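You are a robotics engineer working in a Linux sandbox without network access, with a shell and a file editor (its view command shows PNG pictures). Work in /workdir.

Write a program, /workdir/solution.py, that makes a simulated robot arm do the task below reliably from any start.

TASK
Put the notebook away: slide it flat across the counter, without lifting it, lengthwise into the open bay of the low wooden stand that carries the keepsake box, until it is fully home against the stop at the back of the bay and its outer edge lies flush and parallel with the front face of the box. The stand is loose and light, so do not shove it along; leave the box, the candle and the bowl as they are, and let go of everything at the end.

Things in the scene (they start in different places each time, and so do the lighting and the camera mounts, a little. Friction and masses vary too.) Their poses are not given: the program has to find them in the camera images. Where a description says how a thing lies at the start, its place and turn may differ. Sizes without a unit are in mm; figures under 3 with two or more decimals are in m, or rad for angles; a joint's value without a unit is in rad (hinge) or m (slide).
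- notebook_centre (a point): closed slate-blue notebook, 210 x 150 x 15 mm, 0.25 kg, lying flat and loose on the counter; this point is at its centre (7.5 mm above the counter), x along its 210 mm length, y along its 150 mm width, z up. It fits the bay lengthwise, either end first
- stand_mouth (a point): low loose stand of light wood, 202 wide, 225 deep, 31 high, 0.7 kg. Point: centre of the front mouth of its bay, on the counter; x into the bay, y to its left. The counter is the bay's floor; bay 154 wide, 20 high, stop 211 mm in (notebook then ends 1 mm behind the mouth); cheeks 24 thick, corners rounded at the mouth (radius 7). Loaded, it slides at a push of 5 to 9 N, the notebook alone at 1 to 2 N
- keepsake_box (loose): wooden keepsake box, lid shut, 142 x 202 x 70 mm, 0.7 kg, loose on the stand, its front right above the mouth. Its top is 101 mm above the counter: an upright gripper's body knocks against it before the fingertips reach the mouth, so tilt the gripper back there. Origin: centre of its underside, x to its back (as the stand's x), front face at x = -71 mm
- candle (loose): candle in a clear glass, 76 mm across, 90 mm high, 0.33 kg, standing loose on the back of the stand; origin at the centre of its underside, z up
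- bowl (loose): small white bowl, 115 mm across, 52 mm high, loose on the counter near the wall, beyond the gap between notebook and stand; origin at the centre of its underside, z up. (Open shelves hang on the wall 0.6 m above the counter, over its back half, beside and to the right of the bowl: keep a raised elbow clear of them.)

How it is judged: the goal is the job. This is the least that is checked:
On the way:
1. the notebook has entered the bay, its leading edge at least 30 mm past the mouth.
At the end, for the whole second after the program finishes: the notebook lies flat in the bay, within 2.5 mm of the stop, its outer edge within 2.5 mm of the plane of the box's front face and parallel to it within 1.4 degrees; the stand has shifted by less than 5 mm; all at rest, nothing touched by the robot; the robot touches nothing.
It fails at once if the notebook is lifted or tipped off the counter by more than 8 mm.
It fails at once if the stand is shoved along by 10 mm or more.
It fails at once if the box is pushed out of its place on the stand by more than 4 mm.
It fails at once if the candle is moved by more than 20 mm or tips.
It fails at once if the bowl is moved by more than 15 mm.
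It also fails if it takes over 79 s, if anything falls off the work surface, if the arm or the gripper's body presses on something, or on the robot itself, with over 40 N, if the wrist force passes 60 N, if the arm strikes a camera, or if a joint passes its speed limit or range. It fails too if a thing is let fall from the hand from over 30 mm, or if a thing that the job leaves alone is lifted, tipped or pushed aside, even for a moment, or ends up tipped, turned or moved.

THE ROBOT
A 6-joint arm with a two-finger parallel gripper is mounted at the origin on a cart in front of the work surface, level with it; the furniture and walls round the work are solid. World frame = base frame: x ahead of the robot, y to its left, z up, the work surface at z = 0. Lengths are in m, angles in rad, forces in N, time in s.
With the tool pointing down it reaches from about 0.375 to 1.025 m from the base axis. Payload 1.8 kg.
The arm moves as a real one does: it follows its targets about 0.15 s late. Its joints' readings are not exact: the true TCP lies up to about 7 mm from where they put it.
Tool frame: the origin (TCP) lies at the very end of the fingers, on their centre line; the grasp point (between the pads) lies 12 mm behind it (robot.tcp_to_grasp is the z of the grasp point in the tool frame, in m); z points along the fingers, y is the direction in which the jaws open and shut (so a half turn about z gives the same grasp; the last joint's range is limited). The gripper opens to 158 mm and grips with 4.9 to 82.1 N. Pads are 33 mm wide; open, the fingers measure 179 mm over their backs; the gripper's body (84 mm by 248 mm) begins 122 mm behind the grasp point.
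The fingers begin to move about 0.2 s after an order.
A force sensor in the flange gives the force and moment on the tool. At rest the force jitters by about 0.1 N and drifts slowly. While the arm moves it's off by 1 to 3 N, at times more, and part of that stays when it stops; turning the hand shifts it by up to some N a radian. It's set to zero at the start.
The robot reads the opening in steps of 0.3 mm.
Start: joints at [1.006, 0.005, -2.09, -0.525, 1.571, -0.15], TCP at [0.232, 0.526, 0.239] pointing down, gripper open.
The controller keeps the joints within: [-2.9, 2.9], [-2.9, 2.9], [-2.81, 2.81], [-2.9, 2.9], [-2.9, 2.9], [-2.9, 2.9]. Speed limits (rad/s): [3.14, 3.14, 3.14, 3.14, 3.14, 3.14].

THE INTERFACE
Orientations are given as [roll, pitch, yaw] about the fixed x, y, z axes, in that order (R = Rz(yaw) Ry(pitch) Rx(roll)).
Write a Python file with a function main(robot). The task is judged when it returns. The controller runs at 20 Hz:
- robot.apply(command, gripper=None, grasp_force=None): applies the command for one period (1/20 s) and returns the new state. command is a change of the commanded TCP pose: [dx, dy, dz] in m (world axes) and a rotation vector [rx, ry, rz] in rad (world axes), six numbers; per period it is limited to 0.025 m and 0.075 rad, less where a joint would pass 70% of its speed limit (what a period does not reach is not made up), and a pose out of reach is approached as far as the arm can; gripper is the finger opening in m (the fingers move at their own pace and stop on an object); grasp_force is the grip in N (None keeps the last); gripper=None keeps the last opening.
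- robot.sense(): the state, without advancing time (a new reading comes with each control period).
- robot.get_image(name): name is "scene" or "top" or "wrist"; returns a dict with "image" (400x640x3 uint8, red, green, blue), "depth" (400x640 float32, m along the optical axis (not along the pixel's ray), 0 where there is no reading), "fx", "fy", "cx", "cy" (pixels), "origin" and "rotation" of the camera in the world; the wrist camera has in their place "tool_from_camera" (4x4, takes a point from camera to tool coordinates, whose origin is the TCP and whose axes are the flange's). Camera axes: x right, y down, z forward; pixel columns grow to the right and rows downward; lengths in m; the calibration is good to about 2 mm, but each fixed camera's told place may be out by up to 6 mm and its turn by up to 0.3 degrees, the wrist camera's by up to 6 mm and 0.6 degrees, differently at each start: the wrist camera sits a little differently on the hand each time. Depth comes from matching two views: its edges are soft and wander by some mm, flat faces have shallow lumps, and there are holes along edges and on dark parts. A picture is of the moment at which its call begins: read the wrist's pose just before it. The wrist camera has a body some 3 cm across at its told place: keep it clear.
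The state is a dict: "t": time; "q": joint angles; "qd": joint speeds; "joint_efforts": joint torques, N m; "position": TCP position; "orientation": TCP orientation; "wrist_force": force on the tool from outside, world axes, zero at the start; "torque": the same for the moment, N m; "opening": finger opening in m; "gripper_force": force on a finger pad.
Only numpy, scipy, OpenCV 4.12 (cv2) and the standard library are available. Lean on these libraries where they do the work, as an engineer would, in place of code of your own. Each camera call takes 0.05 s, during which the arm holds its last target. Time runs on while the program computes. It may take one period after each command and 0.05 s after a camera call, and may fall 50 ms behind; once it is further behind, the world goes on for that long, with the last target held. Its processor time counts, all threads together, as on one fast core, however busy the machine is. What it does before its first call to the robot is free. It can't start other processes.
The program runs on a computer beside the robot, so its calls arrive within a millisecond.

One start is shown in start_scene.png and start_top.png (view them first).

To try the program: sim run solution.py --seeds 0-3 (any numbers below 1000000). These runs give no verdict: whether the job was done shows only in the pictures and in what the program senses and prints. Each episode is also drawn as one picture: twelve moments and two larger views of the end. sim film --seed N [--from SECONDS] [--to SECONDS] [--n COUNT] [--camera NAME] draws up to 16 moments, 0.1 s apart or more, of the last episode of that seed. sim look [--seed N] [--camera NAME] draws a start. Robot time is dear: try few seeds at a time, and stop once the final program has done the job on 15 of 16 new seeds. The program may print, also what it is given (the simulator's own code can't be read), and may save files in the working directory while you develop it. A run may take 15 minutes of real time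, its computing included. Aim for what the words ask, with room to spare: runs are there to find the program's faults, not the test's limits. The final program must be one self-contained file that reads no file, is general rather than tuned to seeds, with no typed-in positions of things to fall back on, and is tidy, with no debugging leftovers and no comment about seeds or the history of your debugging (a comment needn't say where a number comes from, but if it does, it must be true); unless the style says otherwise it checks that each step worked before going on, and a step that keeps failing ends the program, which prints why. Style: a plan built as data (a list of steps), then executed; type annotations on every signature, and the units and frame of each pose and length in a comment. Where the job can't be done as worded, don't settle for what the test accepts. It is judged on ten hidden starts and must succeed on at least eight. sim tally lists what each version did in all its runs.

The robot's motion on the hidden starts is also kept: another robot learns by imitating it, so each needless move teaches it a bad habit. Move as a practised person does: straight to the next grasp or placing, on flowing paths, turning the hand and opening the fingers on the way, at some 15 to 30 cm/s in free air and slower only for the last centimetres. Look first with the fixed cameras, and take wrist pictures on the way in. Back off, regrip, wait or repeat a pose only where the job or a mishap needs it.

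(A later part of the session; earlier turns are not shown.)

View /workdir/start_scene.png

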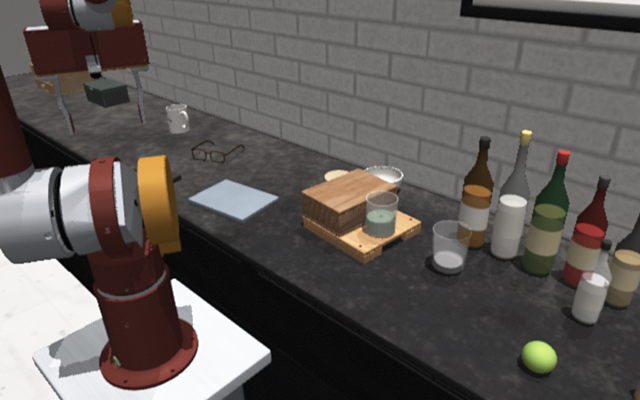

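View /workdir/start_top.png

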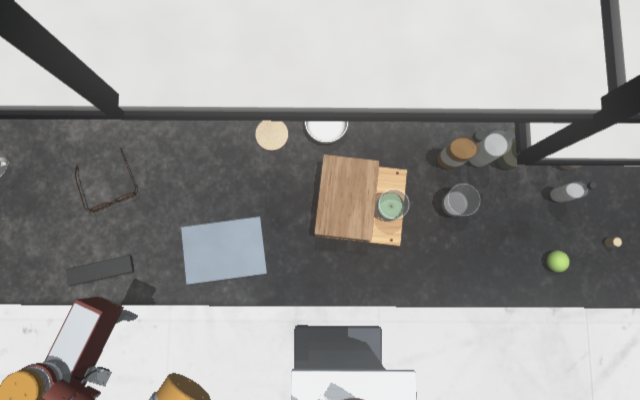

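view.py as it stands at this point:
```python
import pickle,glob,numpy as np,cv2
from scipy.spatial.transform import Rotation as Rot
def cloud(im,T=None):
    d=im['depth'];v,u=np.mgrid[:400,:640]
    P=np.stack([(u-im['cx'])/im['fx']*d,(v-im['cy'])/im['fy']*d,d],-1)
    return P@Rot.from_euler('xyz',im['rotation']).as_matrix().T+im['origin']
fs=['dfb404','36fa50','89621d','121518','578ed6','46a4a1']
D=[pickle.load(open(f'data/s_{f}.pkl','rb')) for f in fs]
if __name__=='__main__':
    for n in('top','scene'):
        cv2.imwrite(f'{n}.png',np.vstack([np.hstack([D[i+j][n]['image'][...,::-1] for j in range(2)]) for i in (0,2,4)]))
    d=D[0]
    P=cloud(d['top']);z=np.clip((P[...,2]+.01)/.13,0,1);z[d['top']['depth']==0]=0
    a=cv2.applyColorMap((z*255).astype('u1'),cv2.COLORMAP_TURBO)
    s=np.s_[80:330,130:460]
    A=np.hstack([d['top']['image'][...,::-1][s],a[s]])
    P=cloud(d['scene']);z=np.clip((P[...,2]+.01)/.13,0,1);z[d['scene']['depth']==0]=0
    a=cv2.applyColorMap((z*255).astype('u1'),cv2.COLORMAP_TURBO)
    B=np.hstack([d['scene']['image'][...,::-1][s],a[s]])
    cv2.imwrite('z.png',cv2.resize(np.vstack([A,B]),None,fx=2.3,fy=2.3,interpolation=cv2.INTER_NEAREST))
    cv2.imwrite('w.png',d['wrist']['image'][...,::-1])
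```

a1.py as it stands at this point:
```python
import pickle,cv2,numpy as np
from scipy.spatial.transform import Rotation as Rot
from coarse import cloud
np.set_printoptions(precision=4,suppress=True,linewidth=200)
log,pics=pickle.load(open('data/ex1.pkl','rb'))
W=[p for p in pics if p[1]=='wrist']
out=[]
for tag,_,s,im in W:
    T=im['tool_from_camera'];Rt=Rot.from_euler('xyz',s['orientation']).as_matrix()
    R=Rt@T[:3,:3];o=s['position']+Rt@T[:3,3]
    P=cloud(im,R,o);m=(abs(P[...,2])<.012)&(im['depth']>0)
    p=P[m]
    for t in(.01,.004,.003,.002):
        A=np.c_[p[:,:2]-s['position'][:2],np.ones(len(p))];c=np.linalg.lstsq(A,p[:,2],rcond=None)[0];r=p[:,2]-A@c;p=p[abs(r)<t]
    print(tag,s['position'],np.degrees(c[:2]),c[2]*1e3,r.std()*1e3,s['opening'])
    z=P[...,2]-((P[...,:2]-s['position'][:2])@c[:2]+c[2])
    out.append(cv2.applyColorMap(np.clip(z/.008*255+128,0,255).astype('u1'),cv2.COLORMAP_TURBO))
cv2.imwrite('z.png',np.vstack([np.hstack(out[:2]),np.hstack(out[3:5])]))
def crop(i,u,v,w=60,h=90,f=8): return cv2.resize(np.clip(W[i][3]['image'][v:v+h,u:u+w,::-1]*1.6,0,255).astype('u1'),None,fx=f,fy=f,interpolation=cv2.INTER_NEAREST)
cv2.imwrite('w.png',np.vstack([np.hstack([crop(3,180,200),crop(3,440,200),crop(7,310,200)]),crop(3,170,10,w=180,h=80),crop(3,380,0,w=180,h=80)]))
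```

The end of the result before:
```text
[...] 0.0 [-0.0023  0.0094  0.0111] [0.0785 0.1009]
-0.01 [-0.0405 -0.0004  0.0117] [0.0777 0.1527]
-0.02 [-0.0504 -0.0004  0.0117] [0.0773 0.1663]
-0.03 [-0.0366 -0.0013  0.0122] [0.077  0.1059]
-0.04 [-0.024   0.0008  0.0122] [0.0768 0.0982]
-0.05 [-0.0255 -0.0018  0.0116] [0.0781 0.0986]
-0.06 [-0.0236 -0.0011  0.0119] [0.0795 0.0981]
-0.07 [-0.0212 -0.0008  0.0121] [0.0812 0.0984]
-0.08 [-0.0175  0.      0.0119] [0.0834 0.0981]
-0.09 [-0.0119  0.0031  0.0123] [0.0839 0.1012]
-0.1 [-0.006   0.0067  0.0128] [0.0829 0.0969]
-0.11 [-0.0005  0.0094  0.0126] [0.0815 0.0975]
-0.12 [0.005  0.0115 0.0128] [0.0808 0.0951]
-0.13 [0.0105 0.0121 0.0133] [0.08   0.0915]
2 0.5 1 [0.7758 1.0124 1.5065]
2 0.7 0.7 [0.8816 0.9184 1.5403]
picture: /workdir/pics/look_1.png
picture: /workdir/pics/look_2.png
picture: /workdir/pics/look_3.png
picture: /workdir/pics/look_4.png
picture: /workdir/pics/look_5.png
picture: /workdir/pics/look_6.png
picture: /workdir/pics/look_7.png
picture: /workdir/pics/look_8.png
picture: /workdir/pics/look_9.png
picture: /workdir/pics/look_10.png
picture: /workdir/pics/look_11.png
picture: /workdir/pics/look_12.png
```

```bash
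cd /workdir; python3 -c "
import cv2,numpy as np
from view import D
I=[cv2.resize(cv2.imread(f'pics/look_{i}.png'),(640,400))[80:340,40:480] for i in range(1,13)]
cv2.imwrite('top.png',np.vstack([np.hstack(I[i:i+3]) for i in (0,3,6,9)]))
cv2.imwrite('w.png',np.vstack([np.hstack([D[i+j]['wrist']['image'][...,::-1] for j in range(2)]) for i in (0,2,4)]))
for d in D:
  im=d['top']['image'].astype(float);print(np.median(im[(im[...,2]>im[...,0])&(im[...,2]>120)&(d['top']['depth']<1.42)&(d['top']['depth']>1.25)],0))
print(D[1]['top']['image'][180,225],D[1]['top']['image'][230,225])
"
```

View /workdir/top.png

View /workdir/w.png

```text
[162. 173. 181.]
[160. 169. 173.]
[159. 169. 176.]
[167. 178. 189.]
[191. 205. 215.]
[192. 202. 210.]
[160 169 172] [77 75 73]
```

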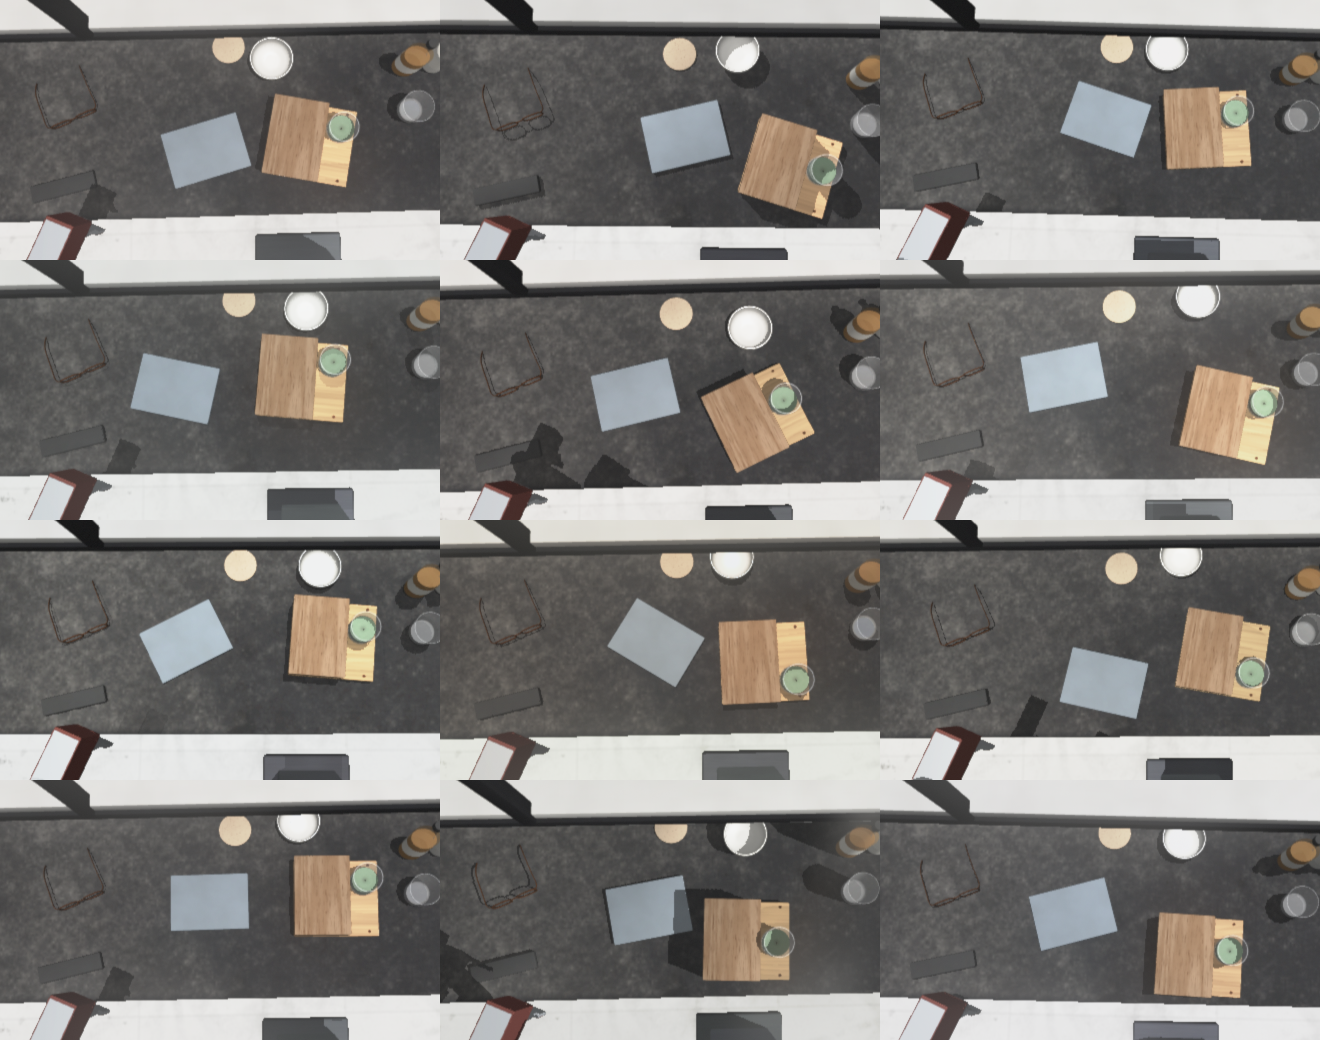

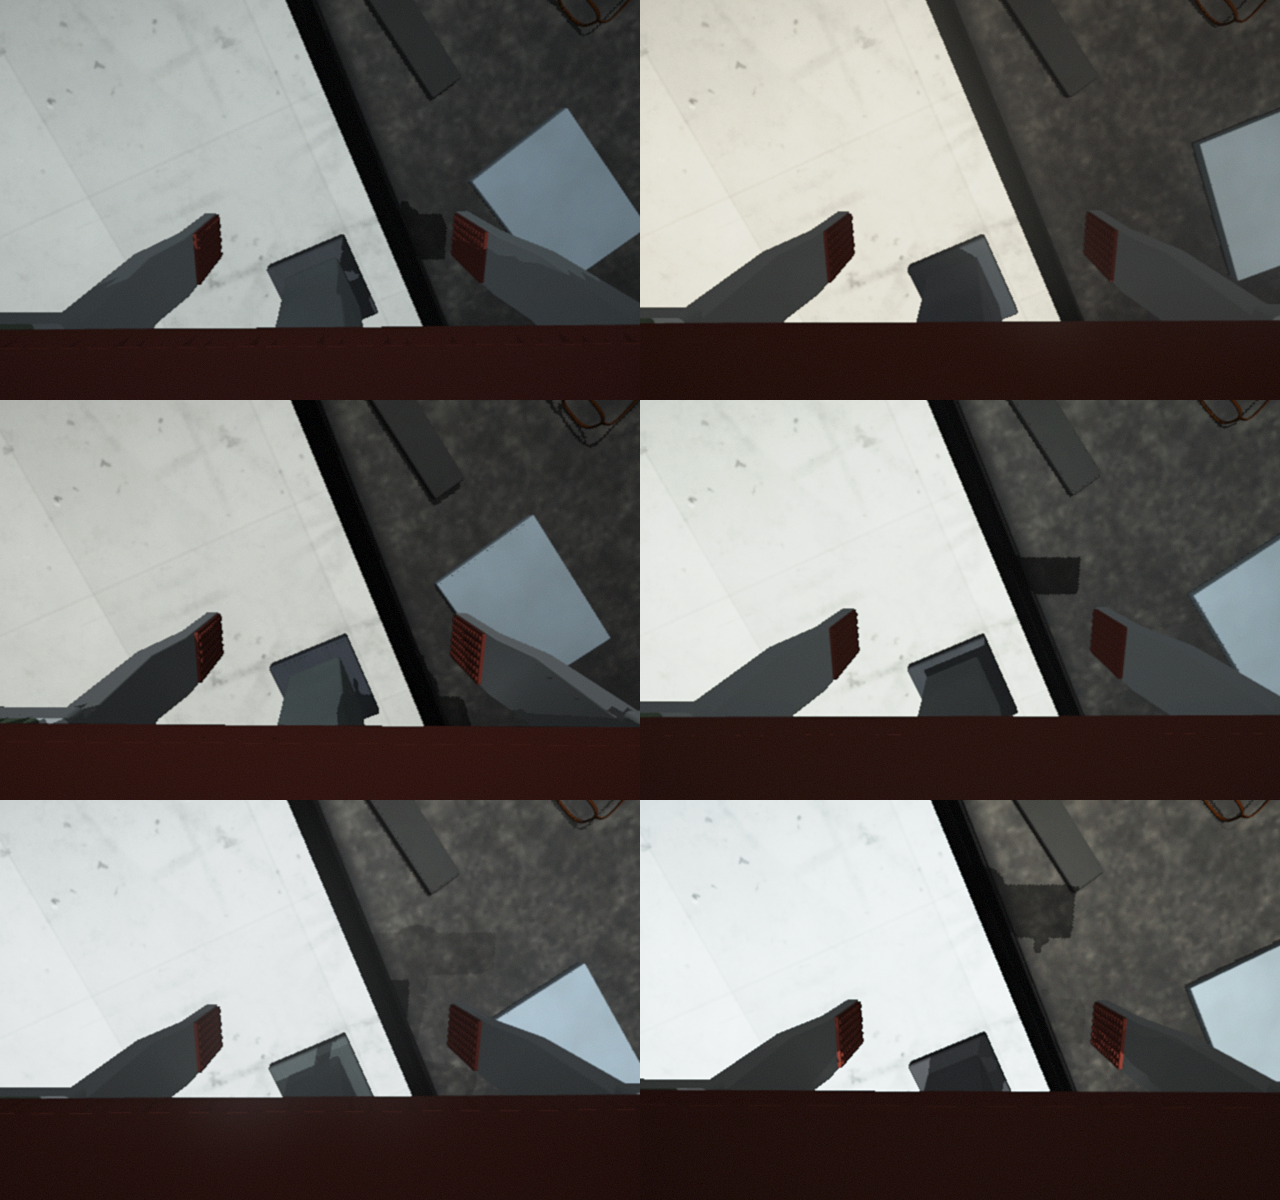

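```bash
cd /workdir; cat > solution.py <<'E'
"""Slide the notebook into the bay of the stand.

The hand takes the notebook by its long sides, slides it over the counter into the mouth
of the bay, lets go, and pushes it home with two fingertips until it feels the stop.

Units are m, rad, s and N unless noted. Frames:
  world     the robot's base, as the joint readings give it
  mouth     on the counter at the centre of the bay's mouth, x into the bay, y to its left
  notebook  on the counter under its centre, x towards the end that goes in first
  tool      at the TCP, z along the fingers, y across the jaws, x on the camera's side
A "place" is [x, y, yaw] in the plane of the counter. A hand "pose" is
[x, y, z, yaw, tilt] of the TCP in the world: yaw is the heading of the tool's x axis,
and tilt leans the gripper's body back from that heading.
"""
from collections import Counter, deque
from dataclasses import dataclass, field
from typing import Any, Callable, Optional

import cv2
import numpy as np
from scipy.interpolate import CubicHermiteSpline
from scipy.ndimage import gaussian_filter1d
from scipy.optimize import least_squares
from scipy.spatial.transform import Rotation

Array = np.ndarray
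cv2.setNumThreads(1)

# The things (m, each in its own frame).
BOOK_LENGTH, BOOK_WIDTH, BOOK_HEIGHT = 0.210, 0.150, 0.015
BOX_DEPTH, BOX_WIDTH, BOX_TOP = 0.142, 0.202, 0.101
BAY_WIDTH, BAY_HEIGHT, BAY_DEPTH = 0.154, 0.020, 0.211
STAND_WIDTH, CHEEK_RADIUS = 0.202, 0.007
HOME = BAY_DEPTH - BOOK_LENGTH   # m, mouth x of the outer edge of a notebook that is home

# The robot.
PERIOD = 0.05                    # s
MAX_SHIFT, MAX_TURN = 0.0245, 0.074   # m and rad that one command may ask for
LAST_JOINT_LIMIT = 2.86          # rad, a little inside the joint's range
OPEN = 0.158                     # m between the pads
TIP_HALF_WIDTH = 0.015           # m, tool x of a fingertip's front corner
PAD_CENTRE = (0.0013, -0.0276)   # m, tool frame: |y| beyond the pad's face, and z

# The way of working.
TILT = np.radians(15.0)          # rad: keeps the fingers and the body off the box
TIP_CLEARANCE = 0.003            # m from the counter up to the fingertips' lowest corner
WORK_HEIGHT = TIP_CLEARANCE + TIP_HALF_WIDTH * np.sin(TILT)   # m, TCP above the counter
TIP_LEAD = TIP_HALF_WIDTH * np.cos(TILT)   # m that the front corners lie ahead of the TCP
GRIP_AHEAD = 0.015               # m, notebook x of the grip: the camera sees past its end
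GRIP_FORCE = 10.0                # N
PRESS_FORCE = 2.0                # N that keeps the held notebook down on the counter
LOOK_GAP, CHECK_GAP = 0.032, 0.012   # m from notebook to mouth at the two pictures
ENTRY_DEPTH = 0.042              # m, mouth x of the leading edge when the hand lets go
PUSH_OPENING = 0.075             # m between the two pushing fingertips
TRIES = 3                        # failures of one step that end the program
TIME_LIMIT = 65.0                # s, after which no step is tried again


class StepFailed(Exception):
    """A step did not have the effect it should have had."""


def require(condition: bool, reason: str) -> None:
    if not condition:
        raise StepFailed(reason)


# ---------------------------------------------------------------- plane geometry

def wrap(angle: float) -> float:
    """The same angle (rad) within [-pi, pi)."""
    return (angle + np.pi) % (2 * np.pi) - np.pi


def spin(yaw: float) -> Array:
    """2x2 rotation by yaw (rad)."""
    return np.array([[np.cos(yaw), -np.sin(yaw)], [np.sin(yaw), np.cos(yaw)]])


def compose(frame: Array, local: Any) -> Array:
    """A place given in `frame`, expressed in the frame's parent."""
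    return np.r_[frame[:2] + spin(frame[2]) @ local[:2], frame[2] + local[2]]


def relative(frame: Array, place: Array) -> Array:
    """A place given in the frame's parent, expressed in `frame`."""
    return np.r_[spin(-frame[2]) @ (place[:2] - frame[:2]), wrap(place[2] - frame[2])]


def forward(frame: Array, speed: float, rise: float = 0.0) -> Array:
    """Pose rate (world) of `speed` along the frame's x axis and `rise` upward, in m/s."""
    return np.r_[spin(frame[2])[:, 0] * speed, rise, 0.0, 0.0]


def tool_rotation(pose: Array) -> Rotation:
    """World orientation of the tool at a hand pose."""
    return Rotation.from_euler("xyz", [np.pi, -pose[4], pose[3]])


# ---------------------------------------------------------------- vision

@dataclass
class View:
    """A picture whose camera has been levelled against the counter."""
    rgb: Array        # rows x columns x 3
    height: Array     # m above the counter at each pixel, NaN without depth
    focal: Array      # pixels, [fx, fy]
    centre: Array     # pixels, [cx, cy]
    rotation: Array   # 3x3, camera to world
    origin: Array     # m, the camera's world x and y and its height above the counter
    counter_z: float  # m, world z of the counter

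    def project(self, place: Array, points: Array) -> Array:
        """Pixels of points (m, N x 3) given in the frame of a world place."""
        world = np.c_[points[:, :2] @ spin(place[2]).T + place[:2], points[:, 2]]
        camera = (world - self.origin) @ self.rotation
        return camera[:, :2] / camera[:, 2:] * self.focal + self.centre

    def unproject(self, pixels: Array, height: float) -> Array:
        """World x, y (m) of pixels that show points at `height` (m) above the counter."""
        rays = np.c_[(pixels - self.centre) / self.focal, np.ones(len(pixels))] @ self.rotation.T
        return self.origin[:2] + rays[:, :2] * (height - self.origin[2]) / rays[:, 2:]

    def warmth(self) -> Array:
        """Red less blue: above zero on wood, below it on the notebook."""
        return self.rgb[..., 0] - self.rgb[..., 2]

    def hue(self) -> Array:
        """Warmth as a share of brightness, less the counter's: indifferent to lighting."""
        share = self.warmth() / (self.rgb[..., 0] + self.rgb[..., 2] + 20.0)
        return share - np.median(share[::6, ::6][np.abs(self.height[::6, ::6]) < 0.004])


def make_view(picture: dict, rotation: Array, origin: Array, pivot: Array) -> View:
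    """Find the counter in a picture and turn the camera about `pivot` (m, world) to level it."""
    depth = np.where(picture["depth"] > 0, picture["depth"], np.float32("nan"))
    focal = np.array([picture["fx"], picture["fy"]])
    centre = np.array([picture["cx"], picture["cy"]])
    right = ((np.arange(depth.shape[1]) - centre[0]) / focal[0]).astype(np.float32)[None, :]
    down = ((np.arange(depth.shape[0]) - centre[1]) / focal[1]).astype(np.float32)[:, None]

    sparse = depth[::6, ::6]
    points = np.stack([right[:, ::6] * sparse, down[::6] * sparse, sparse], -1).reshape(-1, 3)
    points = points @ rotation.T + origin
    points = points[np.abs(points[:, 2]) < 0.03]
    require(len(points) > 300, "the counter is not in the picture")
    terms = np.c_[points[:, :2] - pivot[:2], np.ones(len(points))]
    plane = np.array([0.0, 0.0, np.percentile(points[:, 2], 25)])
    for band in (0.007, 0.005, 0.003, 0.003):   # m
        near = np.abs(points[:, 2] - terms @ plane) < band
        plane = np.linalg.lstsq(terms[near], points[near, 2], rcond=None)[0]

    level = Rotation.from_rotvec([-plane[1], plane[0], 0.0]).as_matrix()
    rotation = level @ rotation
    origin = pivot + level @ (origin - pivot) - [0.0, 0.0, plane[2]]
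    up = rotation[2].astype(np.float32)
    height = depth * (up[0] * right + up[1] * down + up[2]) + np.float32(origin[2])
    return View(picture["image"].astype(np.float32), height, focal, centre, rotation, origin,
                float(plane[2]))


def pad_centre(picture: dict, expected: Array) -> Array:
    """Pixel of the centre of the red finger pad that lies near the `expected` pixel."""
    left, top = np.round(expected).astype(int) - 60
    rgb = picture["image"][top:top + 120, left:left + 120].astype(np.float32)
    red = rgb[..., 0] - rgb[..., 1]
    square = np.ones((3, 3), np.uint8)
    mask = ((red > 7) & (red > 0.25 * rgb[..., 1])).astype(np.uint8)
    count, labels, stats, centres = cv2.connectedComponentsWithStats(
        cv2.morphologyEx(mask, cv2.MORPH_OPEN, square))
    pads = [k for k in range(1, count) if 800 < stats[k, cv2.CC_STAT_AREA] < 2400
            and np.linalg.norm(centres[k] - 60) < 30]
    require(len(pads) == 1, "a finger pad is not to be seen in the wrist picture")
    pad = (labels == pads[0]).astype(np.uint8)
    # A rim pixel counts by how red it is beside the pad's inside next to it.
    inside = cv2.erode(pad, square).astype(np.float32)
    full = cv2.blur(red * inside, (9, 9)) / np.maximum(cv2.blur(inside, (9, 9)), 1e-6)
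    cover = np.maximum(inside, np.clip(red / np.maximum(full, 1), 0, 1)) * cv2.dilate(pad, square)
    moments = cv2.moments(cover)
    return np.array([moments["m10"], moments["m01"]]) / moments["m00"] + [left, top]


def calibrate_mount(picture: dict, opening: float) -> Array:
    """The wrist camera's 4x4 mount (m, camera to tool), put right by where it sees the pads."""
    told = picture["tool_from_camera"]
    half = opening / 2 + PAD_CENTRE[0]
    pads = np.array([[0.0, -half, PAD_CENTRE[1]], [0.0, half, PAD_CENTRE[1]]])   # m, tool

    def mount(change: Array) -> Array:
        moved = told.copy()
        moved[:3, 3] += change[:3]
        moved[:3, :3] = Rotation.from_rotvec([0.0, 0.0, change[3]]).as_matrix() @ told[:3, :3]
        return moved

    def pixels(change: Array) -> Array:
        moved = mount(change)
        camera = (pads - moved[:3, 3]) @ moved[:3, :3]
        return (camera[:, :2] / camera[:, 2:] * [picture["fx"], picture["fy"]]
                + [picture["cx"], picture["cy"]])

    seen = np.array([pad_centre(picture, pixel) for pixel in pixels(np.zeros(4))])
    change = least_squares(lambda c: (pixels(c) - seen).ravel(), np.zeros(4), method="lm").x
    require(np.linalg.norm(change[:3]) < 0.016 and abs(change[3]) < 0.03,
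            "the finger pads are not where the wrist camera could see them")
    return mount(change)


def edge(start: Any, end: Any, count: int) -> Array:
    """Short pieces (m, N x 2 x 3) of a straight edge that has the thing on its left, as seen."""
    points = np.linspace(start, end, count + 1)
    return np.stack([points[:-1], points[1:]], 1)


def with_mirror(outline: Array) -> Array:
    """An outline together with its mirror image in y."""
    return np.concatenate([outline, outline[:, ::-1] * [1, -1, 1]])


def rectangle(length: float, width: float, height: float) -> Array:
    """Outline of a level rectangle (m) centred `height` above its frame's origin."""
    corners = np.array([[1, -1, 1], [1, 1, 1], [-1, 1, 1], [-1, -1, 1]]) * [length / 2, width / 2, height]
    return np.concatenate([edge(corners[k - 1], corners[k], 32)[1:-1] for k in range(4)])


def mouth_outlines(camera: Array) -> tuple[Array, Array]:
    """Rough and fine outline (m, mouth frame) of the stand's front, seen from camera x, y."""
    inner, outer, radius = BAY_WIDTH / 2, STAND_WIDTH / 2, CHEEK_RADIUS
    lintel = edge([0, inner - 0.012, BAY_HEIGHT], [0, 0.012 - inner, BAY_HEIGHT], 24)
    flank = edge([0, outer, 0.055], [0, outer, 0.022], 14)

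    def corner(y: float, first: float, last: float) -> Array:
        angles = np.linspace(first, last, 8)
        return np.c_[radius * (1 - np.cos(angles)), y + radius * np.sin(angles), np.zeros(8)]

    grazing = np.arctan2(radius - camera[0], outer - radius)
    foot = np.concatenate([corner(outer - radius, grazing, 0.0),
                           np.linspace([0, outer - radius, 0], [0, inner + radius, 0], 7)[1:-1],
                           corner(inner + radius, 0.0, -np.pi / 2)])
    side = edge(foot[0] + [0, 0, 0.015], foot[0], 8)
    cheek = np.concatenate([side, np.stack([foot[:-1], foot[1:]], 1)])
    return (np.concatenate([lintel, with_mirror(flank)]),
            np.concatenate([lintel, with_mirror(cheek)]))


def find_edges(view: View, feature: Array, outline: Array, place: Array,
               reach: float) -> tuple[Array, Array, Array]:
    """Look across each visible piece of an outline, `reach` pixels each way, for the fall
    in `feature`. Returns the pieces' middles (m, own frame), the pixels found and their normals."""
    middles = outline.mean(1)
    pixels = view.project(place, middles)
    along = view.project(place, outline[:, 1]) - view.project(place, outline[:, 0])
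    normals = along[:, ::-1] * [-1, 1] / np.linalg.norm(along, axis=1, keepdims=True)
    offsets = np.arange(-reach - 1, reach + 1.1, 0.25)
    grid = (pixels[:, None] + offsets[:, None] * normals[:, None]).astype(np.float32)
    profiles = cv2.remap(feature, grid, None, cv2.INTER_LINEAR, borderMode=cv2.BORDER_REPLICATE)
    fall = -gaussian_filter1d(profiles, 3.0, axis=1, order=1, mode="nearest")
    best = fall.argmax(1)
    found = pixels + offsets[best, None] * normals
    covered = cv2.remap(view.height, grid, None, cv2.INTER_NEAREST)[np.arange(len(best)), best]
    good = ((found > 2).all(1) & (found < np.array(feature.shape[::-1]) - 3).all(1)
            & ~(covered > middles[:, 2] + 0.03) & (np.abs(offsets[best]) < reach)
            & (fall.max(1) > 0.15 * np.percentile(fall.max(1), 75)))
    return middles[good], found[good], normals[good]


def fit_outline(view: View, feature: Array, outline: Array, place: Array, reach: float,
                name: str) -> Array:
    """The world place, near `place`, at which an outline lies on the edges of `feature`."""
    points, found, normals = find_edges(view, feature, outline, place, reach)
    require(len(points) >= 20, f"too little of the {name} is to be seen")
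    tolerance = max(0.5, reach / 8)   # pixels

    def misfit(trial: Array) -> Array:
        return ((view.project(trial, points) - found) * normals).sum(1)

    fit = least_squares(misfit, place, loss="soft_l1", f_scale=tolerance / 2,
                        x_scale=[1, 1, 10], ftol=1e-3)
    require(np.mean(np.abs(fit.fun) < 2 * tolerance) > 0.5, f"the {name}'s outline does not fit")
    return fit.x


def find_rectangle(view: View, mask: Array, size: tuple[float, float, float], name: str) -> Array:
    """World place of the blob in `mask` that is a rectangle of this length, width, height (m)."""
    mask = cv2.morphologyEx(mask.astype(np.uint8), cv2.MORPH_CLOSE, np.ones((3, 3), np.uint8))
    mask = cv2.morphologyEx(mask, cv2.MORPH_OPEN, np.ones((7, 7), np.uint8))
    candidates = []
    for contour in cv2.findContours(mask, cv2.RETR_EXTERNAL, cv2.CHAIN_APPROX_SIMPLE)[0]:
        points = view.unproject(contour[:, 0], size[2]).astype(np.float32)
        (x, y), (length, width), degrees = cv2.minAreaRect(points)
        if (length > width) != (size[0] > size[1]):
            length, width, degrees = width, length, degrees + 90
        candidates.append((abs(length - size[0]) + abs(width - size[1]), x, y, np.radians(degrees)))
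    require(bool(candidates) and min(candidates)[0] < 0.045, f"the {name} is not to be seen from above")
    return np.array(min(candidates)[1:])


def survey_view(view: View) -> tuple[Array, Array]:
    """World places of the notebook and of the mouth, from the top camera."""
    height = cv2.medianBlur(np.nan_to_num(view.height), 5)
    hue = cv2.blur(view.hue(), (3, 3))
    book_size, box_size = (BOOK_LENGTH, BOOK_WIDTH, BOOK_HEIGHT), (BOX_DEPTH, BOX_WIDTH, BOX_TOP)
    book = find_rectangle(view, (hue < -0.025) & (height > 0.006) & (height < 0.03), book_size, "notebook")
    book = fit_outline(view, view.rgb[..., 2].copy(), rectangle(*book_size), book, 3, "notebook")
    box = find_rectangle(view, (hue > 0.06) & (np.abs(height - BOX_TOP) < 0.02), box_size, "box")
    box = fit_outline(view, view.warmth(), rectangle(*box_size), box, 3, "box")

    # The stand's deck shows behind the box, and the mouth is on the other side.
    deck = edge([BOX_DEPTH / 2 + 0.05, -0.09, 0.031], [BOX_DEPTH / 2 + 0.05, 0.09, 0.031], 20).mean(1)

    def deck_height(place: Array) -> float:
        columns, rows = np.round(view.project(place, deck)).astype(int).T
        return float(np.median(height[rows.clip(0, height.shape[0] - 1), columns.clip(0, height.shape[1] - 1)]))

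    box = max(box, box + [0, 0, np.pi], key=deck_height)
    mouth = compose(box, [-BOX_DEPTH / 2, 0, 0])
    if np.cos(book[2] - mouth[2]) < 0:
        book[2] += np.pi
    return book, mouth


def locate_book(view: View, guess: Array) -> Array:
    """World place of the notebook in a wrist picture."""
    outline = rectangle(BOOK_LENGTH, BOOK_WIDTH, BOOK_HEIGHT)
    relief = cv2.medianBlur(np.clip(np.nan_to_num(view.height), 0, BOOK_HEIGHT), 3)
    rough = fit_outline(view, relief, outline, guess, 25, "notebook")
    return fit_outline(view, view.rgb[..., 2].copy(), outline, rough, 3, "notebook")


def locate_mouth(view: View, guess: Array) -> Array:
    """World place of the mouth in a wrist picture."""
    rough, fine = mouth_outlines(relative(guess, view.origin)[:2])
    wood = np.clip(view.hue(), 0, 0.12)
    place = fit_outline(view, wood, rough, guess, 18, "stand")
    place = fit_outline(view, wood, fine, place, 4, "stand")
    return fit_outline(view, np.maximum(view.warmth(), 0), fine, place, 2, "stand")


def locate_outer_edge(view: View, mouth: Array) -> tuple[float, float]:
    """Mouth x (m) and skew (rad) of the foot of the stowed notebook's outer edge."""
    foot = edge([HOME, 0.06, 0], [HOME, -0.06, 0], 40)
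    blue = cv2.blur(np.clip(-view.hue(), 0, 0.05), (5, 1))
    _, found, _ = find_edges(view, blue, foot, mouth, 20)
    require(len(found) >= 20, "the notebook's outer edge is not to be seen")
    points = (view.unproject(found, 0.0) - mouth[:2]) @ spin(mouth[2]) * 1000   # mm
    dx, dy, x, y = cv2.fitLine(points.astype(np.float32), cv2.DIST_L1, 0, 0.01, 0.001).ravel()
    return float(x - y * dx / dy) / 1000, float(np.arctan(-dx / dy))


# ---------------------------------------------------------------- motion

class Arm:
    """Streams smooth paths to the robot; each starts at the speed at which the last ended."""

    def __init__(self, robot: Any) -> None:
        self.robot = robot
        self.state = robot.sense()
        self.pose = np.r_[self.state["position"], self.state["orientation"][2], 0.0]   # wanted
        self.rate = np.zeros(5)                    # m/s and rad/s of the wanted pose
        self.clock = self.state["t"]               # s, when the wanted pose was due
        self.opening = OPEN                        # m
        self.forces = deque([self.state["wrist_force"]], maxlen=200)   # N, world
        self.unloaded_z: Optional[float] = None    # N, set while pressing the notebook down
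        self.give = 0.0                            # m, world z yielded to keep that pressure
        self._sent = (self.state["position"].copy(), Rotation.from_euler("xyz", self.state["orientation"]))
        self._underway = deque([self.pose.copy()] * 3, maxlen=3)
        self._due = self.pose.copy()               # where the lagging arm should be by now
        self._trim = np.zeros(6)                   # m and rad, world: cancels steady errors

    def place(self) -> Array:
        """Measured world place of the TCP."""
        return np.r_[self.state["position"][:2], self.state["orientation"][2]]

    def force(self, periods: int = 2, before: int = 0) -> Array:
        """Mean wrist force (N, world) over `periods`, ending `before` periods ago."""
        recent = list(self.forces)[-periods - before:]
        return np.mean(recent[:periods], axis=0)

    def move(self, goal: Array, duration: float, rate: Any = (0.0,) * 5,
             until: Optional[Callable[[], bool]] = None) -> bool:
        """Go to a hand pose in `duration` (s), arriving at `rate`. True if `until` stopped it."""
        duration = max(1, round(duration / PERIOD)) * PERIOD
        path = CubicHermiteSpline([0.0, duration], [self.pose, goal], [self.rate, rate])
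        self.state = self.robot.sense()
        start = max(self.clock, self.state["t"] - 2 * PERIOD) if self.rate.any() else self.state["t"]
        elapsed = 0.0
        while elapsed < duration - 1e-6:
            elapsed = min(self.state["t"] + PERIOD - start, duration)
            self.pose, self.rate = path(elapsed), path(elapsed, 1)
            self._send()
            if until is not None and until():
                self.halt()
                return True
        self.rate = np.array(rate, float)
        return False

    def hold(self, duration: float, until: Optional[Callable[[], bool]] = None) -> bool:
        """Stay put for `duration` (s). True if `until` ended the wait."""
        self.rate = np.zeros(5)
        for _ in range(round(duration / PERIOD)):
            self._send()
            if until is not None and until():
                return True
        return False

    def halt(self) -> None:
        """Make the place the TCP has reached the wanted one."""
        self.pose[:3] = self.state["position"] - [0.0, 0.0, self.give]
        self.rate = np.zeros(5)

    def _send(self) -> None:
        if self.unloaded_z is not None:
            excess = self.force()[2] - self.unloaded_z - PRESS_FORCE
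            self.give = float(np.clip(self.give + 1.5e-5 * np.clip(excess, -8, 8), -0.003, 0.003))
        pose = self.pose + [0.0, 0.0, self.give, 0.0, 0.0]
        position, rotation = self._sent
        shift = pose[:3] + self._trim[:3] - position
        turn = (Rotation.from_rotvec(self._trim[3:]) * tool_rotation(pose) * rotation.inv()).as_rotvec()
        shift /= max(1.0, np.linalg.norm(shift) / MAX_SHIFT)
        turn /= max(1.0, np.linalg.norm(turn) / MAX_TURN)
        periods = round((self.robot.sense()["t"] - self.clock) / PERIOD)
        self.state = self.robot.apply(np.r_[shift, turn], self.opening, GRIP_FORCE)
        self._sent = (position + shift, Rotation.from_rotvec(turn) * rotation)
        self.clock = self.state["t"]
        self.forces.append(self.state["wrist_force"])
        for target in [self._underway[-1]] * min(periods, 10) + [pose]:
            self._underway.append(target)
            self._due += 0.5 * (self._underway[0] - self._due)
        self._adjust_trim()

    def _adjust_trim(self) -> None:
        """Integrate the tracking error, but not its part along a fast motion, which is lag."""
        measured = Rotation.from_euler("xyz", self.state["orientation"])
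        offset = self._due[:3] - self.state["position"]
        velocity = (self._underway[-1] - self._underway[0]) / (2 * PERIOD)
        offset -= velocity[:3] * (velocity[:3] @ offset) / (velocity[:3] @ velocity[:3] + 0.02 ** 2)
        twist = (tool_rotation(self._due) * measured.inv()).as_rotvec()
        self._trim += 0.12 / (1 + (velocity[3] / 0.3) ** 2) * np.r_[offset, twist]


# ---------------------------------------------------------------- the job

@dataclass
class Job:
    """The arm, and what is known of the scene."""
    arm: Arm
    book: Array = field(default_factory=lambda: np.zeros(3))    # world place of the notebook
    mouth: Array = field(default_factory=lambda: np.zeros(3))   # world place of the mouth
    grip: Array = field(default_factory=lambda: np.zeros(3))    # place of the TCP, notebook frame
    outer_edge: float = 0.0         # m, mouth x of the notebook's outer edge once it is let go
    counter_z: float = 0.0          # m, world z of the counter near the hand
    mount: Optional[Array] = None   # 4x4, m, wrist camera to tool

    def look(self) -> View:
        """Take a wrist picture; the first one also calibrates the camera."""
        state = self.arm.state = self.arm.robot.sense()
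        picture = self.arm.robot.get_image("wrist")
        if self.mount is None:
            self.mount = calibrate_mount(picture, state["opening"])
        tool = Rotation.from_euler("xyz", state["orientation"]).as_matrix()
        view = make_view(picture, tool @ self.mount[:3, :3],
                         state["position"] + tool @ self.mount[:3, 3], state["position"])
        self.counter_z = view.counter_z
        return view

    def pose(self, frame: Array, local: Any, height: float) -> Array:
        """Hand pose at a place in `frame`, `height` (m) above the counter."""
        x, y, yaw = compose(frame, local)
        near = self.arm.pose[3]
        return np.array([x, y, self.counter_z + height, near + wrap(yaw - near), TILT])

    def carry_pose(self, leading_x: float) -> Array:
        """Hand pose that has the held notebook in line with the bay, its leading edge at this mouth x (m)."""
        book = compose(self.mouth, [leading_x - BOOK_LENGTH / 2, 0, 0])
        return self.pose(book, self.grip, self.arm.pose[2] - self.counter_z)

    def push_pose(self, tips_x: float, height: float = WORK_HEIGHT) -> Array:
        """Hand pose that has the fingertips' front corners at this mouth x (m)."""
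        return self.pose(self.mouth, [tips_x - TIP_LEAD, 0, 0], height)

    def tips_x(self) -> float:
        """Measured mouth x (m) of the fingertips' front corners."""
        return relative(self.mouth, self.arm.place())[0] + TIP_LEAD

    def held_book(self) -> Array:
        """World place of the notebook while it is held."""
        return compose(self.arm.place(), relative(self.grip, np.zeros(3)))

    def holding(self) -> bool:
        state = self.arm.state
        return abs(state["opening"] - BOOK_WIDTH) < 0.003 and state["gripper_force"] > GRIP_FORCE / 2


def survey(job: Job) -> None:
    """Find the notebook and the stand with the top camera."""
    picture = job.arm.robot.get_image("top")
    rotation = Rotation.from_euler("xyz", picture["rotation"]).as_matrix()
    job.book, job.mouth = survey_view(make_view(picture, rotation, picture["origin"], picture["origin"]))


def reach(job: Job) -> None:
    """Bring the open fingers down on both sides of the notebook, aiming by the wrist camera."""
    arm = job.arm
    arm.opening = OPEN

    def aim() -> None:
        seen = locate_book(job.look(), job.book)
        job.mouth[:2] += seen[:2] - job.book[:2]   # the top camera's error is common to both
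        job.book = seen

    def over_book(height: float) -> Array:
        pose = job.pose(job.book, [GRIP_AHEAD, 0, 0], height)
        spare = LAST_JOINT_LIMIT - arm.state["q"][5]   # rad that the hand can still turn
        pose[3] = max(pose[3], arm.pose[3] + wrap(arm.place()[2] - arm.pose[3]) - spare)
        return pose

    goal = job.pose(job.book, [GRIP_AHEAD, 0, 0], 0.115)
    turn = (goal[3] - arm.pose[3] - 1.0) % -(2 * np.pi) + 1.0   # rad, the way the last joint allows
    rest = np.r_[0.05 * (goal[:2] - arm.pose[:2]), 0.0, 0.07 * turn, 0.0]
    goal[3] = arm.pose[3] + turn
    duration = max(0.8, abs(turn) / 1.13, np.linalg.norm(goal[:3] - arm.pose[:3]) / 0.2)
    arm.move(goal - rest, duration, rest / 0.3 + [0, 0, -0.12, 0, 0])
    aim()
    arm.move(over_book(0.04), 0.7, [0, 0, -0.06, 0, 0])
    aim()
    free = arm.force(4)[2]
    landed = arm.move(over_book(WORK_HEIGHT), 0.8, until=lambda: arm.force(1)[2] - free > 7)
    require(not landed, "a finger came down on something")


def grasp(job: Job) -> None:
    """Close the fingers on the notebook's long sides."""
    arm = job.arm
    arm.hold(0.1)
    arm.opening = BOOK_WIDTH - 0.01
    arm.hold(0.2)
    unloaded = arm.force(3)[2]
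    require(arm.hold(1.2, until=job.holding), "the fingers did not close on the notebook")
    arm.unloaded_z = unloaded
    job.grip = np.array([relative(job.book, arm.place())[0], 0.0, 0.0])


def line_up(job: Job) -> None:
    """Slide the notebook round to the mouth and into line with the bay."""
    arm = job.arm

    def sight() -> Array:
        view = job.look()
        job.mouth = locate_mouth(view, job.mouth)
        book = locate_book(view, job.held_book())
        job.grip = relative(book, arm.place())
        return relative(job.mouth, compose(book, [BOOK_LENGTH / 2, 0, 0]))

    # A corner that is close to the stand is drawn back on the way, so that it swings clear.
    x, _, yaw = relative(job.mouth, job.held_book())
    gap = -x - (BOOK_LENGTH * np.cos(yaw) + BOOK_WIDTH * abs(np.sin(yaw))) / 2
    if gap < 0.02:
        arm.move(arm.pose + forward(job.mouth, gap - 0.025), 0.5 + (0.025 - gap) / 0.15)
    goal = job.carry_pose(-LOOK_GAP)
    change = goal - arm.pose
    duration = 0.3 + max(0.5, np.linalg.norm(change[:2]) / 0.15, abs(change[3]) / 0.6)
    arm.move(goal, duration, forward(job.mouth, 0.035))
    sight()
    arm.move(job.carry_pose(-CHECK_GAP), 0.7, forward(job.mouth, 0.025))
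    _, aside, skew = sight()
    require(job.holding(), "the notebook slipped from the fingers")
    require(abs(aside) < 0.003 and abs(skew) < 0.025, "the notebook is not in line with the bay")


def enter(job: Job) -> None:
    """Slide the leading end into the bay."""
    arm = job.arm
    sliding = arm.force(8)

    def caught() -> bool:
        return np.linalg.norm((arm.force() - sliding)[:2]) > 6.0

    stopped = (arm.move(job.carry_pose(0.004), 0.5, forward(job.mouth, 0.05), caught)
               or arm.move(job.carry_pose(ENTRY_DEPTH), 0.7, until=caught))
    depth = relative(job.mouth, job.held_book())[0] + BOOK_LENGTH / 2
    require(not stopped or depth > 0.03, "the notebook caught on the mouth")
    require(job.holding(), "the notebook slipped from the fingers")


def get_behind(job: Job) -> None:
    """Let go, and hop back over the notebook while the fingers draw together."""
    arm = job.arm
    arm.unloaded_z, arm.opening = None, OPEN
    require(arm.hold(1.0, until=lambda: arm.state["opening"] > BOOK_WIDTH + 0.004),
            "the fingers did not open")
    job.outer_edge = relative(job.mouth, job.held_book())[0] - BOOK_LENGTH / 2
    arm.pose[2], arm.give = arm.pose[2] + arm.give, 0.0
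    arm.move(job.push_pose(job.tips_x() - 0.04, 0.034), 0.4, forward(job.mouth, -0.2, 0.06))
    arm.opening = PUSH_OPENING
    arm.move(job.push_pose(job.outer_edge - 0.018, 0.028), 0.65, forward(job.mouth, -0.03, -0.06))
    free = arm.force(4)[2]
    landed = arm.move(job.push_pose(job.outer_edge - 0.012), 0.55, forward(job.mouth, 0.04),
                      until=lambda: arm.force(1)[2] - free > 8)
    require(not landed, "a finger came down on something")
    require(abs(arm.state["opening"] - PUSH_OPENING) < 0.005, "the fingers did not draw together")


def push_home(job: Job) -> None:
    """Push the outer edge with both fingertips until the notebook meets the stop."""
    arm = job.arm
    inward = spin(job.mouth[2])[:, 0]
    creep = 0.007   # m/s over the last millimetres

    def resistance(force: Array) -> float:
        return float(-force[:2] @ inward)

    def go(tips_x: float, speed: float, end_speed: float, until: Callable[[], bool]) -> bool:
        goal = job.push_pose(tips_x)
        duration = max(0.2, np.linalg.norm(goal[:3] - arm.pose[:3]) / speed)
        return arm.move(goal, duration, forward(job.mouth, end_speed), until)

    if job.tips_x() > job.outer_edge or arm.pose[2] - job.counter_z > WORK_HEIGHT + 0.005:
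        arm.move(job.push_pose(job.outer_edge - 0.012), 0.9)
    free = resistance(arm.force(4))

    def jammed() -> bool:
        return resistance(arm.force()) - free > 6.5

    def at_stop() -> bool:
        return resistance(arm.force(1)) - resistance(arm.force(5, before=2)) > 2.0 or jammed()

    stopped = False
    if job.outer_edge < -0.1:
        stopped = go(job.outer_edge + 0.004, 0.045, 0.05, jammed) or go(-0.09, 0.1, 0.13, jammed)
        if not stopped:
            job.mouth = locate_mouth(job.look(), job.mouth)
    stopped = (stopped or go(HOME - 0.004, 0.085, creep, jammed)
               or go(HOME + 0.0035, creep, creep, lambda: job.tips_x() > HOME - 0.0035 and at_stop()))
    arm.halt()
    job.outer_edge = max(job.outer_edge, job.tips_x())
    require(job.outer_edge > HOME - 0.004, "the notebook stuck before it was home")


def withdraw(job: Job) -> None:
    """Take the hand away, and see that the notebook lies flush."""
    arm = job.arm
    arm.move(job.push_pose(-0.02, WORK_HEIGHT + 0.004), 0.3, forward(job.mouth, -0.13, 0.05))
    arm.move(job.push_pose(-0.11, 0.05), 0.8)
    arm.hold(0.15)
    view = job.look()
    job.mouth = locate_mouth(view, job.mouth)
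    job.outer_edge, skew = locate_outer_edge(view, job.mouth)
    report = (f"outer edge {job.outer_edge * 1000:.1f} mm behind the mouth, "
              f"{np.degrees(skew):.1f} degrees off parallel")
    require(job.outer_edge > HOME - 0.002 and abs(skew) < np.radians(1.2), report)
    print(f"The notebook is put away: {report}.")


@dataclass(frozen=True)
class Step:
    name: str
    action: Callable[[Job], None]   # raises StepFailed unless it had its effect
    resume_at: str                  # the step to go on with after a failure


PLAN = [
    Step("survey", survey, resume_at="survey"),
    Step("reach", reach, resume_at="reach"),
    Step("grasp", grasp, resume_at="reach"),
    Step("line up", line_up, resume_at="line up"),
    Step("enter", enter, resume_at="line up"),
    Step("get behind", get_behind, resume_at="push home"),
    Step("push home", push_home, resume_at="push home"),
    Step("withdraw", withdraw, resume_at="push home"),
]


def give_up(job: Job) -> None:
    """Let go, and take the hand up and back from wherever it is."""
    arm = job.arm
    arm.unloaded_z, arm.opening = None, OPEN if job.holding() else arm.opening
    arm.hold(0.4)
    if arm.pose[2] < 0.05:
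        arm.move(arm.pose + forward(arm.place(), -0.02, 0.06), 0.8)
        arm.hold(0.2)


def main(robot: Any) -> None:
    job = Job(Arm(robot))
    names = [step.name for step in PLAN]
    failures: Counter = Counter()
    index = 0
    while index < len(PLAN):
        step = PLAN[index]
        try:
            step.action(job)
            index += 1
        except StepFailed as reason:
            failures[step.name] += 1
            print(f"Step '{step.name}' failed: {reason}.")
            if failures[step.name] >= TRIES or job.arm.state["t"] > TIME_LIMIT:
                print("Giving up.")
                give_up(job)
                return
            index = names.index(step.resume_at)
E
cat > t1.py <<'E'
import pickle,time,numpy as np,cv2
import solution as S
from view import D
from scipy.spatial.transform import Rotation as Rot
np.set_printoptions(precision=4,suppress=True,linewidth=200)
def top(p):
    return S.survey_view(S.make_view(p,Rot.from_euler('xyz',p['rotation']).as_matrix(),p['origin'],p['origin']))
for d in D:
    t=time.time();print(*top(d['top']),time.time()-t)
    m=S.calibrate_mount(d['wrist'],.15776);print('  ',(m-d['wrist']['tool_from_camera'])[:3,3]*1e3)
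log,pics=pickle.load(open('data/ex1.pkl','rb'))
W=[p for p in pics if p[1]=='wrist']
book,mouth=top(D[0]['top'])
t=time.time();mount=S.calibrate_mount(W[0][3],.15776);print((mount-W[0][3]['tool_from_camera'])[:3,3]*1e3,time.time()-t)
for tag,_,s,im in W:
    t=time.time()
    R=Rot.from_euler('xyz',s['orientation']).as_matrix()
    v=S.make_view(im,R@mount[:3,:3],s['position']+R@mount[:3,3],s['position'])
    t1=time.time()
    try:r=S.locate_book(v,book) if tag[0]=='n' else S.locate_mouth(v,mouth)
    except S.StepFailed as e:r=e
    print(tag,round(v.counter_z*1e3,2),r,t1-t,time.time()-t1)
    if tag in('m125','t30','t15'):
        f=S.mouth_outlines(S.relative(r,v.origin)[:2])[1]
        p,fo,n=S.find_edges(v,np.maximum(v.warmth(),0),f,r,2)
        print((((fo-v.project(r,p))*n).sum(1)).round(1))
for s,p,q in log:
    if s['wrist_force'][2]>5.5 and s['t']>10: print(s['t'],s['position'],s['wrist_force'])
E
python3 t1.py
```

```text
[0.5147 0.3702 4.994 ] [0.5476 0.0685 4.7299] 0.07351326942443848
   [ 3.8235 -0.9642  1.7299]
[0.6038 0.3462 4.6959] [0.546  0.0771 5.1729] 0.03658103942871094
   [2.9823 4.1962 1.0753]
[0.4637 0.3835 4.9591] [0.5856 0.064  4.5999] 0.03086709976196289
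   [ 4.4492 -1.9454 -0.4589]
[0.5979 0.2994 4.9298] [0.4182 0.0806 4.9835] 0.028207778930664062
   [0.427  0.1614 2.7434]
[0.5014 0.2911 4.9059] [0.5407 0.1455 4.8125] 0.028119802474975586
   [-0.6836  0.6225 -3.8248]
[0.5834 0.2941 4.7832] [0.4227 0.0209 4.8166] 0.033350467681884766
   [-4.0066 -1.9615 -1.5362]
[ 4.118  -0.9767  1.1739] 0.0033915042877197266
n120 -3.49 [0.5064 0.3714 4.993 ] 0.008017301559448242 0.024184226989746094
n35 -3.11 [0.5061 0.3712 4.991 ] 0.0062923431396484375 0.014239788055419922
m200 -3.2 [0.5395 0.0649 4.7347] 0.004177570343017578 0.01937246322631836
m125 -2.9 [0.5397 0.0652 4.7338] 0.004064798355102539 0.016772031784057617
[-0.5 -0.7 -1.  -1.  -1.  -0.7 -0.7 -0.7 -1.  -1.  -1.  -1.  -0.7 -1.  -1.  -1.  -1.  -1.  -0.7 -1.  -1.3 -1.2 -1.  -1.   0.2  0.   0.   0.3  0.   0.3  0.2  0.   0.   0.2  0.3  0.2  0.2  0.2  0.2
  0.2  0.2  0.2  0.2  0.2  0.2  0.2  0.3  0.5  0.5  0.2  0.2  0.3  0.2  0.   0.   0.   0.2  0.2  0.   0.   0.   0.   0.   0.   0.3  0.2  0.2  0.2  0.   0.   0.2  0.2  0.2  0.   0.   0.   0.   0.2
  0.   0. ]
m50 -2.75 [0.54   0.0656 4.7339] 0.004250049591064453 0.024420738220214844
t0 -2.6 [0.5364 0.0658 4.734 ] 0.003983974456787109 0.020108938217163086
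t15 -2.7 [0.5398 0.0654 4.7344] 0.0045206546783447266 0.01840829849243164
[-0.7 -0.7 -0.7 -0.7 -1.  -0.7 -1.  -0.7 -0.7 -0.7 -1.  -1.  -0.7 -0.7 -0.7 -1.  -1.  -0.7 -0.7 -1.  -1.  -1.  -0.7 -0.7  0.3  0.   0.   0.   0.3  0.2  0.2  0.   0.2  0.3  0.2  0.3  0.3  0.2  0.3
  0.3  0.3  0.3  0.3  0.3  0.5  0.2  0.3  0.3  0.2  0.2  0.3  0.3  0.5  0.  -0.2 -0.2  0.5  0.5  0.2  0.2  0.2  0.2  0.3  0.2  0.2  0.2  0.3  0.3  0.3  0.3  0.3  0.3  0.3  0.2  0.2  0.3  0.   0.2
  0.   0.3]
t30 -2.77 [0.5403 0.0652 4.7372] 0.004059314727783203 0.01828765869140625
[-1.  -1.  -1.  -1.  -1.  -1.3 -1.3 -1.  -1.  -1.3 -1.  -1.2 -1.3 -1.  -1.  -1.  -1.3 -1.3 -1.3 -1.  -1.  -1.  -1.  -1.3 -0.2 -0.2  0.   0.   0.   0.   0.   0.   0.   0.   0.2  0.3  0.2  0.3  0.3
  0.2  0.2  0.2  0.   0.2  0.2  0.2  0.3  0.   0.2  0.3  0.   0.2 -0.3 -0.5  0.   0.3  0.   0.   0.3  0.3  0.   0.2  0.3  0.2  0.   0.   0.2  0.2  0.2  0.2  0.   0.2  0.2  0.2  0.2  0.2  0.2  0.3
  0.   0.2]
13.1 [ 0.5501  0.159  -0.0027] [ -4.2276 -16.1746   9.1703]
13.15 [ 0.5501  0.159  -0.0027] [ -8.7596 -17.4471  19.1234]
13.2 [ 0.5501  0.159  -0.0027] [ -9.1499 -17.1252  19.9782]
13.25 [ 0.5501  0.159  -0.0027] [ -6.1584 -16.5553  13.0923]
16.85 [0.5503 0.1589 0.001 ] [ -2.2033 -15.0971   7.0163]
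16.9 [0.5503 0.1589 0.0008] [ -4.5742 -15.1707  12.1429]
16.95 [0.5503 0.1589 0.0008] [ -5.1659 -15.614   12.622 ]
17.0 [0.5503 0.1589 0.0008] [ -4.9839 -15.5353  12.2012]
20.2 [0.5509 0.1596 0.0049] [ -0.5825 -14.5933   6.8898]
20.25 [0.551  0.1596 0.0048] [ -2.9355 -14.2157   9.282 ]
20.3 [0.5511 0.1596 0.0047] [ -5.7824 -13.815   14.1974]
20.35 [0.5511 0.1596 0.0046] [ -6.0737 -13.7193  14.4774]
20.4 [0.5511 0.1596 0.0046] [ -6.456  -13.8902  14.4803]
20.45 [0.551  0.1596 0.0048] [ -1.2092 -14.3515   5.7138]
```

```bash
cd /workdir; python3 - <<'E'
s=open('solution.py').read()
s=s.replace("""    lintel = edge([0, inner - 0.012, BAY_HEIGHT], [0, 0.012 - inner, BAY_HEIGHT], 24)
""","""    lintel = edge([LINTEL_X, inner - 0.012, BAY_HEIGHT], [LINTEL_X, 0.012 - inner, BAY_HEIGHT], 24)
""").replace("HOME = BAY","LINTEL_X = 0.0008                # m, mouth x at which the edge above the bay is seen\nHOME = BAY")
open('solution.py','w').write(s)
E
cat > wrap.txt <<'E'

import pickle, hashlib, time
_main=main
class Rec:
    def __init__(s,r): s.r=r;s.log=[];s.pics=[];s.job=None;s.step=''
    def sense(s): return s.r.sense()
    def apply(s,c,g=None,f=None):
        st=s.r.apply(c,g,f);a=s.job.arm
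        s.log.append((s.step,st,a.pose.copy(),a._due.copy(),a.give,s.job.mouth.copy(),s.job.counter_z,a._trim.copy(),c));return st
    def get_image(s,n):
        st=s.r.sense();p=s.r.get_image(n);s.pics.append((s.step,n,st,p));return p
def main(robot):
    r=Rec(robot)
    def w(st):
        def f(job):
            r.job=job;r.step=st.name
            try: st.action(job)
            finally: print(f"{job.arm.state['t']:.2f} {st.name}: mouth {(job.mouth*1e3).round(1)} cz {job.counter_z*1e3:.1f} grip {(job.grip*1e3).round(1)} edge {job.outer_edge*1e3:.1f} q6 {job.arm.state['q'][5]:.2f}")
        return Step(st.name,f,st.resume_at)
    PLAN[:]=[w(s) for s in PLAN]
    try:_main(r)
    finally:
        r.get_image('top')
        h=hashlib.md5(r.pics[0][3]['image'].tobytes()).hexdigest()[:6];print('file',h)
        pickle.dump((r.log,r.pics,r.job.mount),open(f'/workdir/data/r_{h}.pkl','wb'))
E
cat solution.py wrap.txt > dev.py; sim run dev.py --seeds 0
```

```text
seed 0: ran (14.8 s)
  peaks (forces smoothed over 0.04 s; joint_speed as a share of its limit): {'wrist_N': 12.84, 'joint_speed': 0.39}
  printed:
    0.00 survey: mouth [ 547.5   69.7 4731.6] cz 0.0 grip [0. 0. 0.] edge 0.0 q6 -0.15
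    3.70 reach: mouth [ 538.8   69.4 4731.6] cz -3.1 grip [0. 0. 0.] edge 0.0 q6 1.89
    4.10 grasp: mouth [ 538.8   69.4 4731.6] cz -3.1 grip [15.6  0.   0. ] edge 0.0 q6 1.89
    6.20 line up: mouth [ 539.6   65.4 4734.5] cz -2.6 grip [14.7  0.2 -0.2] edge 0.0 q6 1.85
    7.40 enter: mouth [ 539.6   65.4 4734.5] cz -2.6 grip [14.7  0.2 -0.2] edge 0.0 q6 1.75
    9.25 get behind: mouth [ 539.6   65.4 4734.5] cz -2.6 grip [14.7  0.2 -0.2] edge -168.4 q6 2.00
    12.15 push home: mouth [ 539.4   65.1 4734.6] cz -2.6 grip [14.7  0.2 -0.2] edge 0.1 q6 1.68
    The notebook is put away: outer edge 0.8 mm behind the mouth, 0.2 degrees off parallel.
    13.40 withdraw: mouth [ 539.6   65.1 4734.5] cz -2.8 grip [14.7  0.2 -0.2] edge 0.8 q6 1.88
    file 3f452d
seed 0 drawn, picture: /workdir/pics/film_8_0.png
1 run
```

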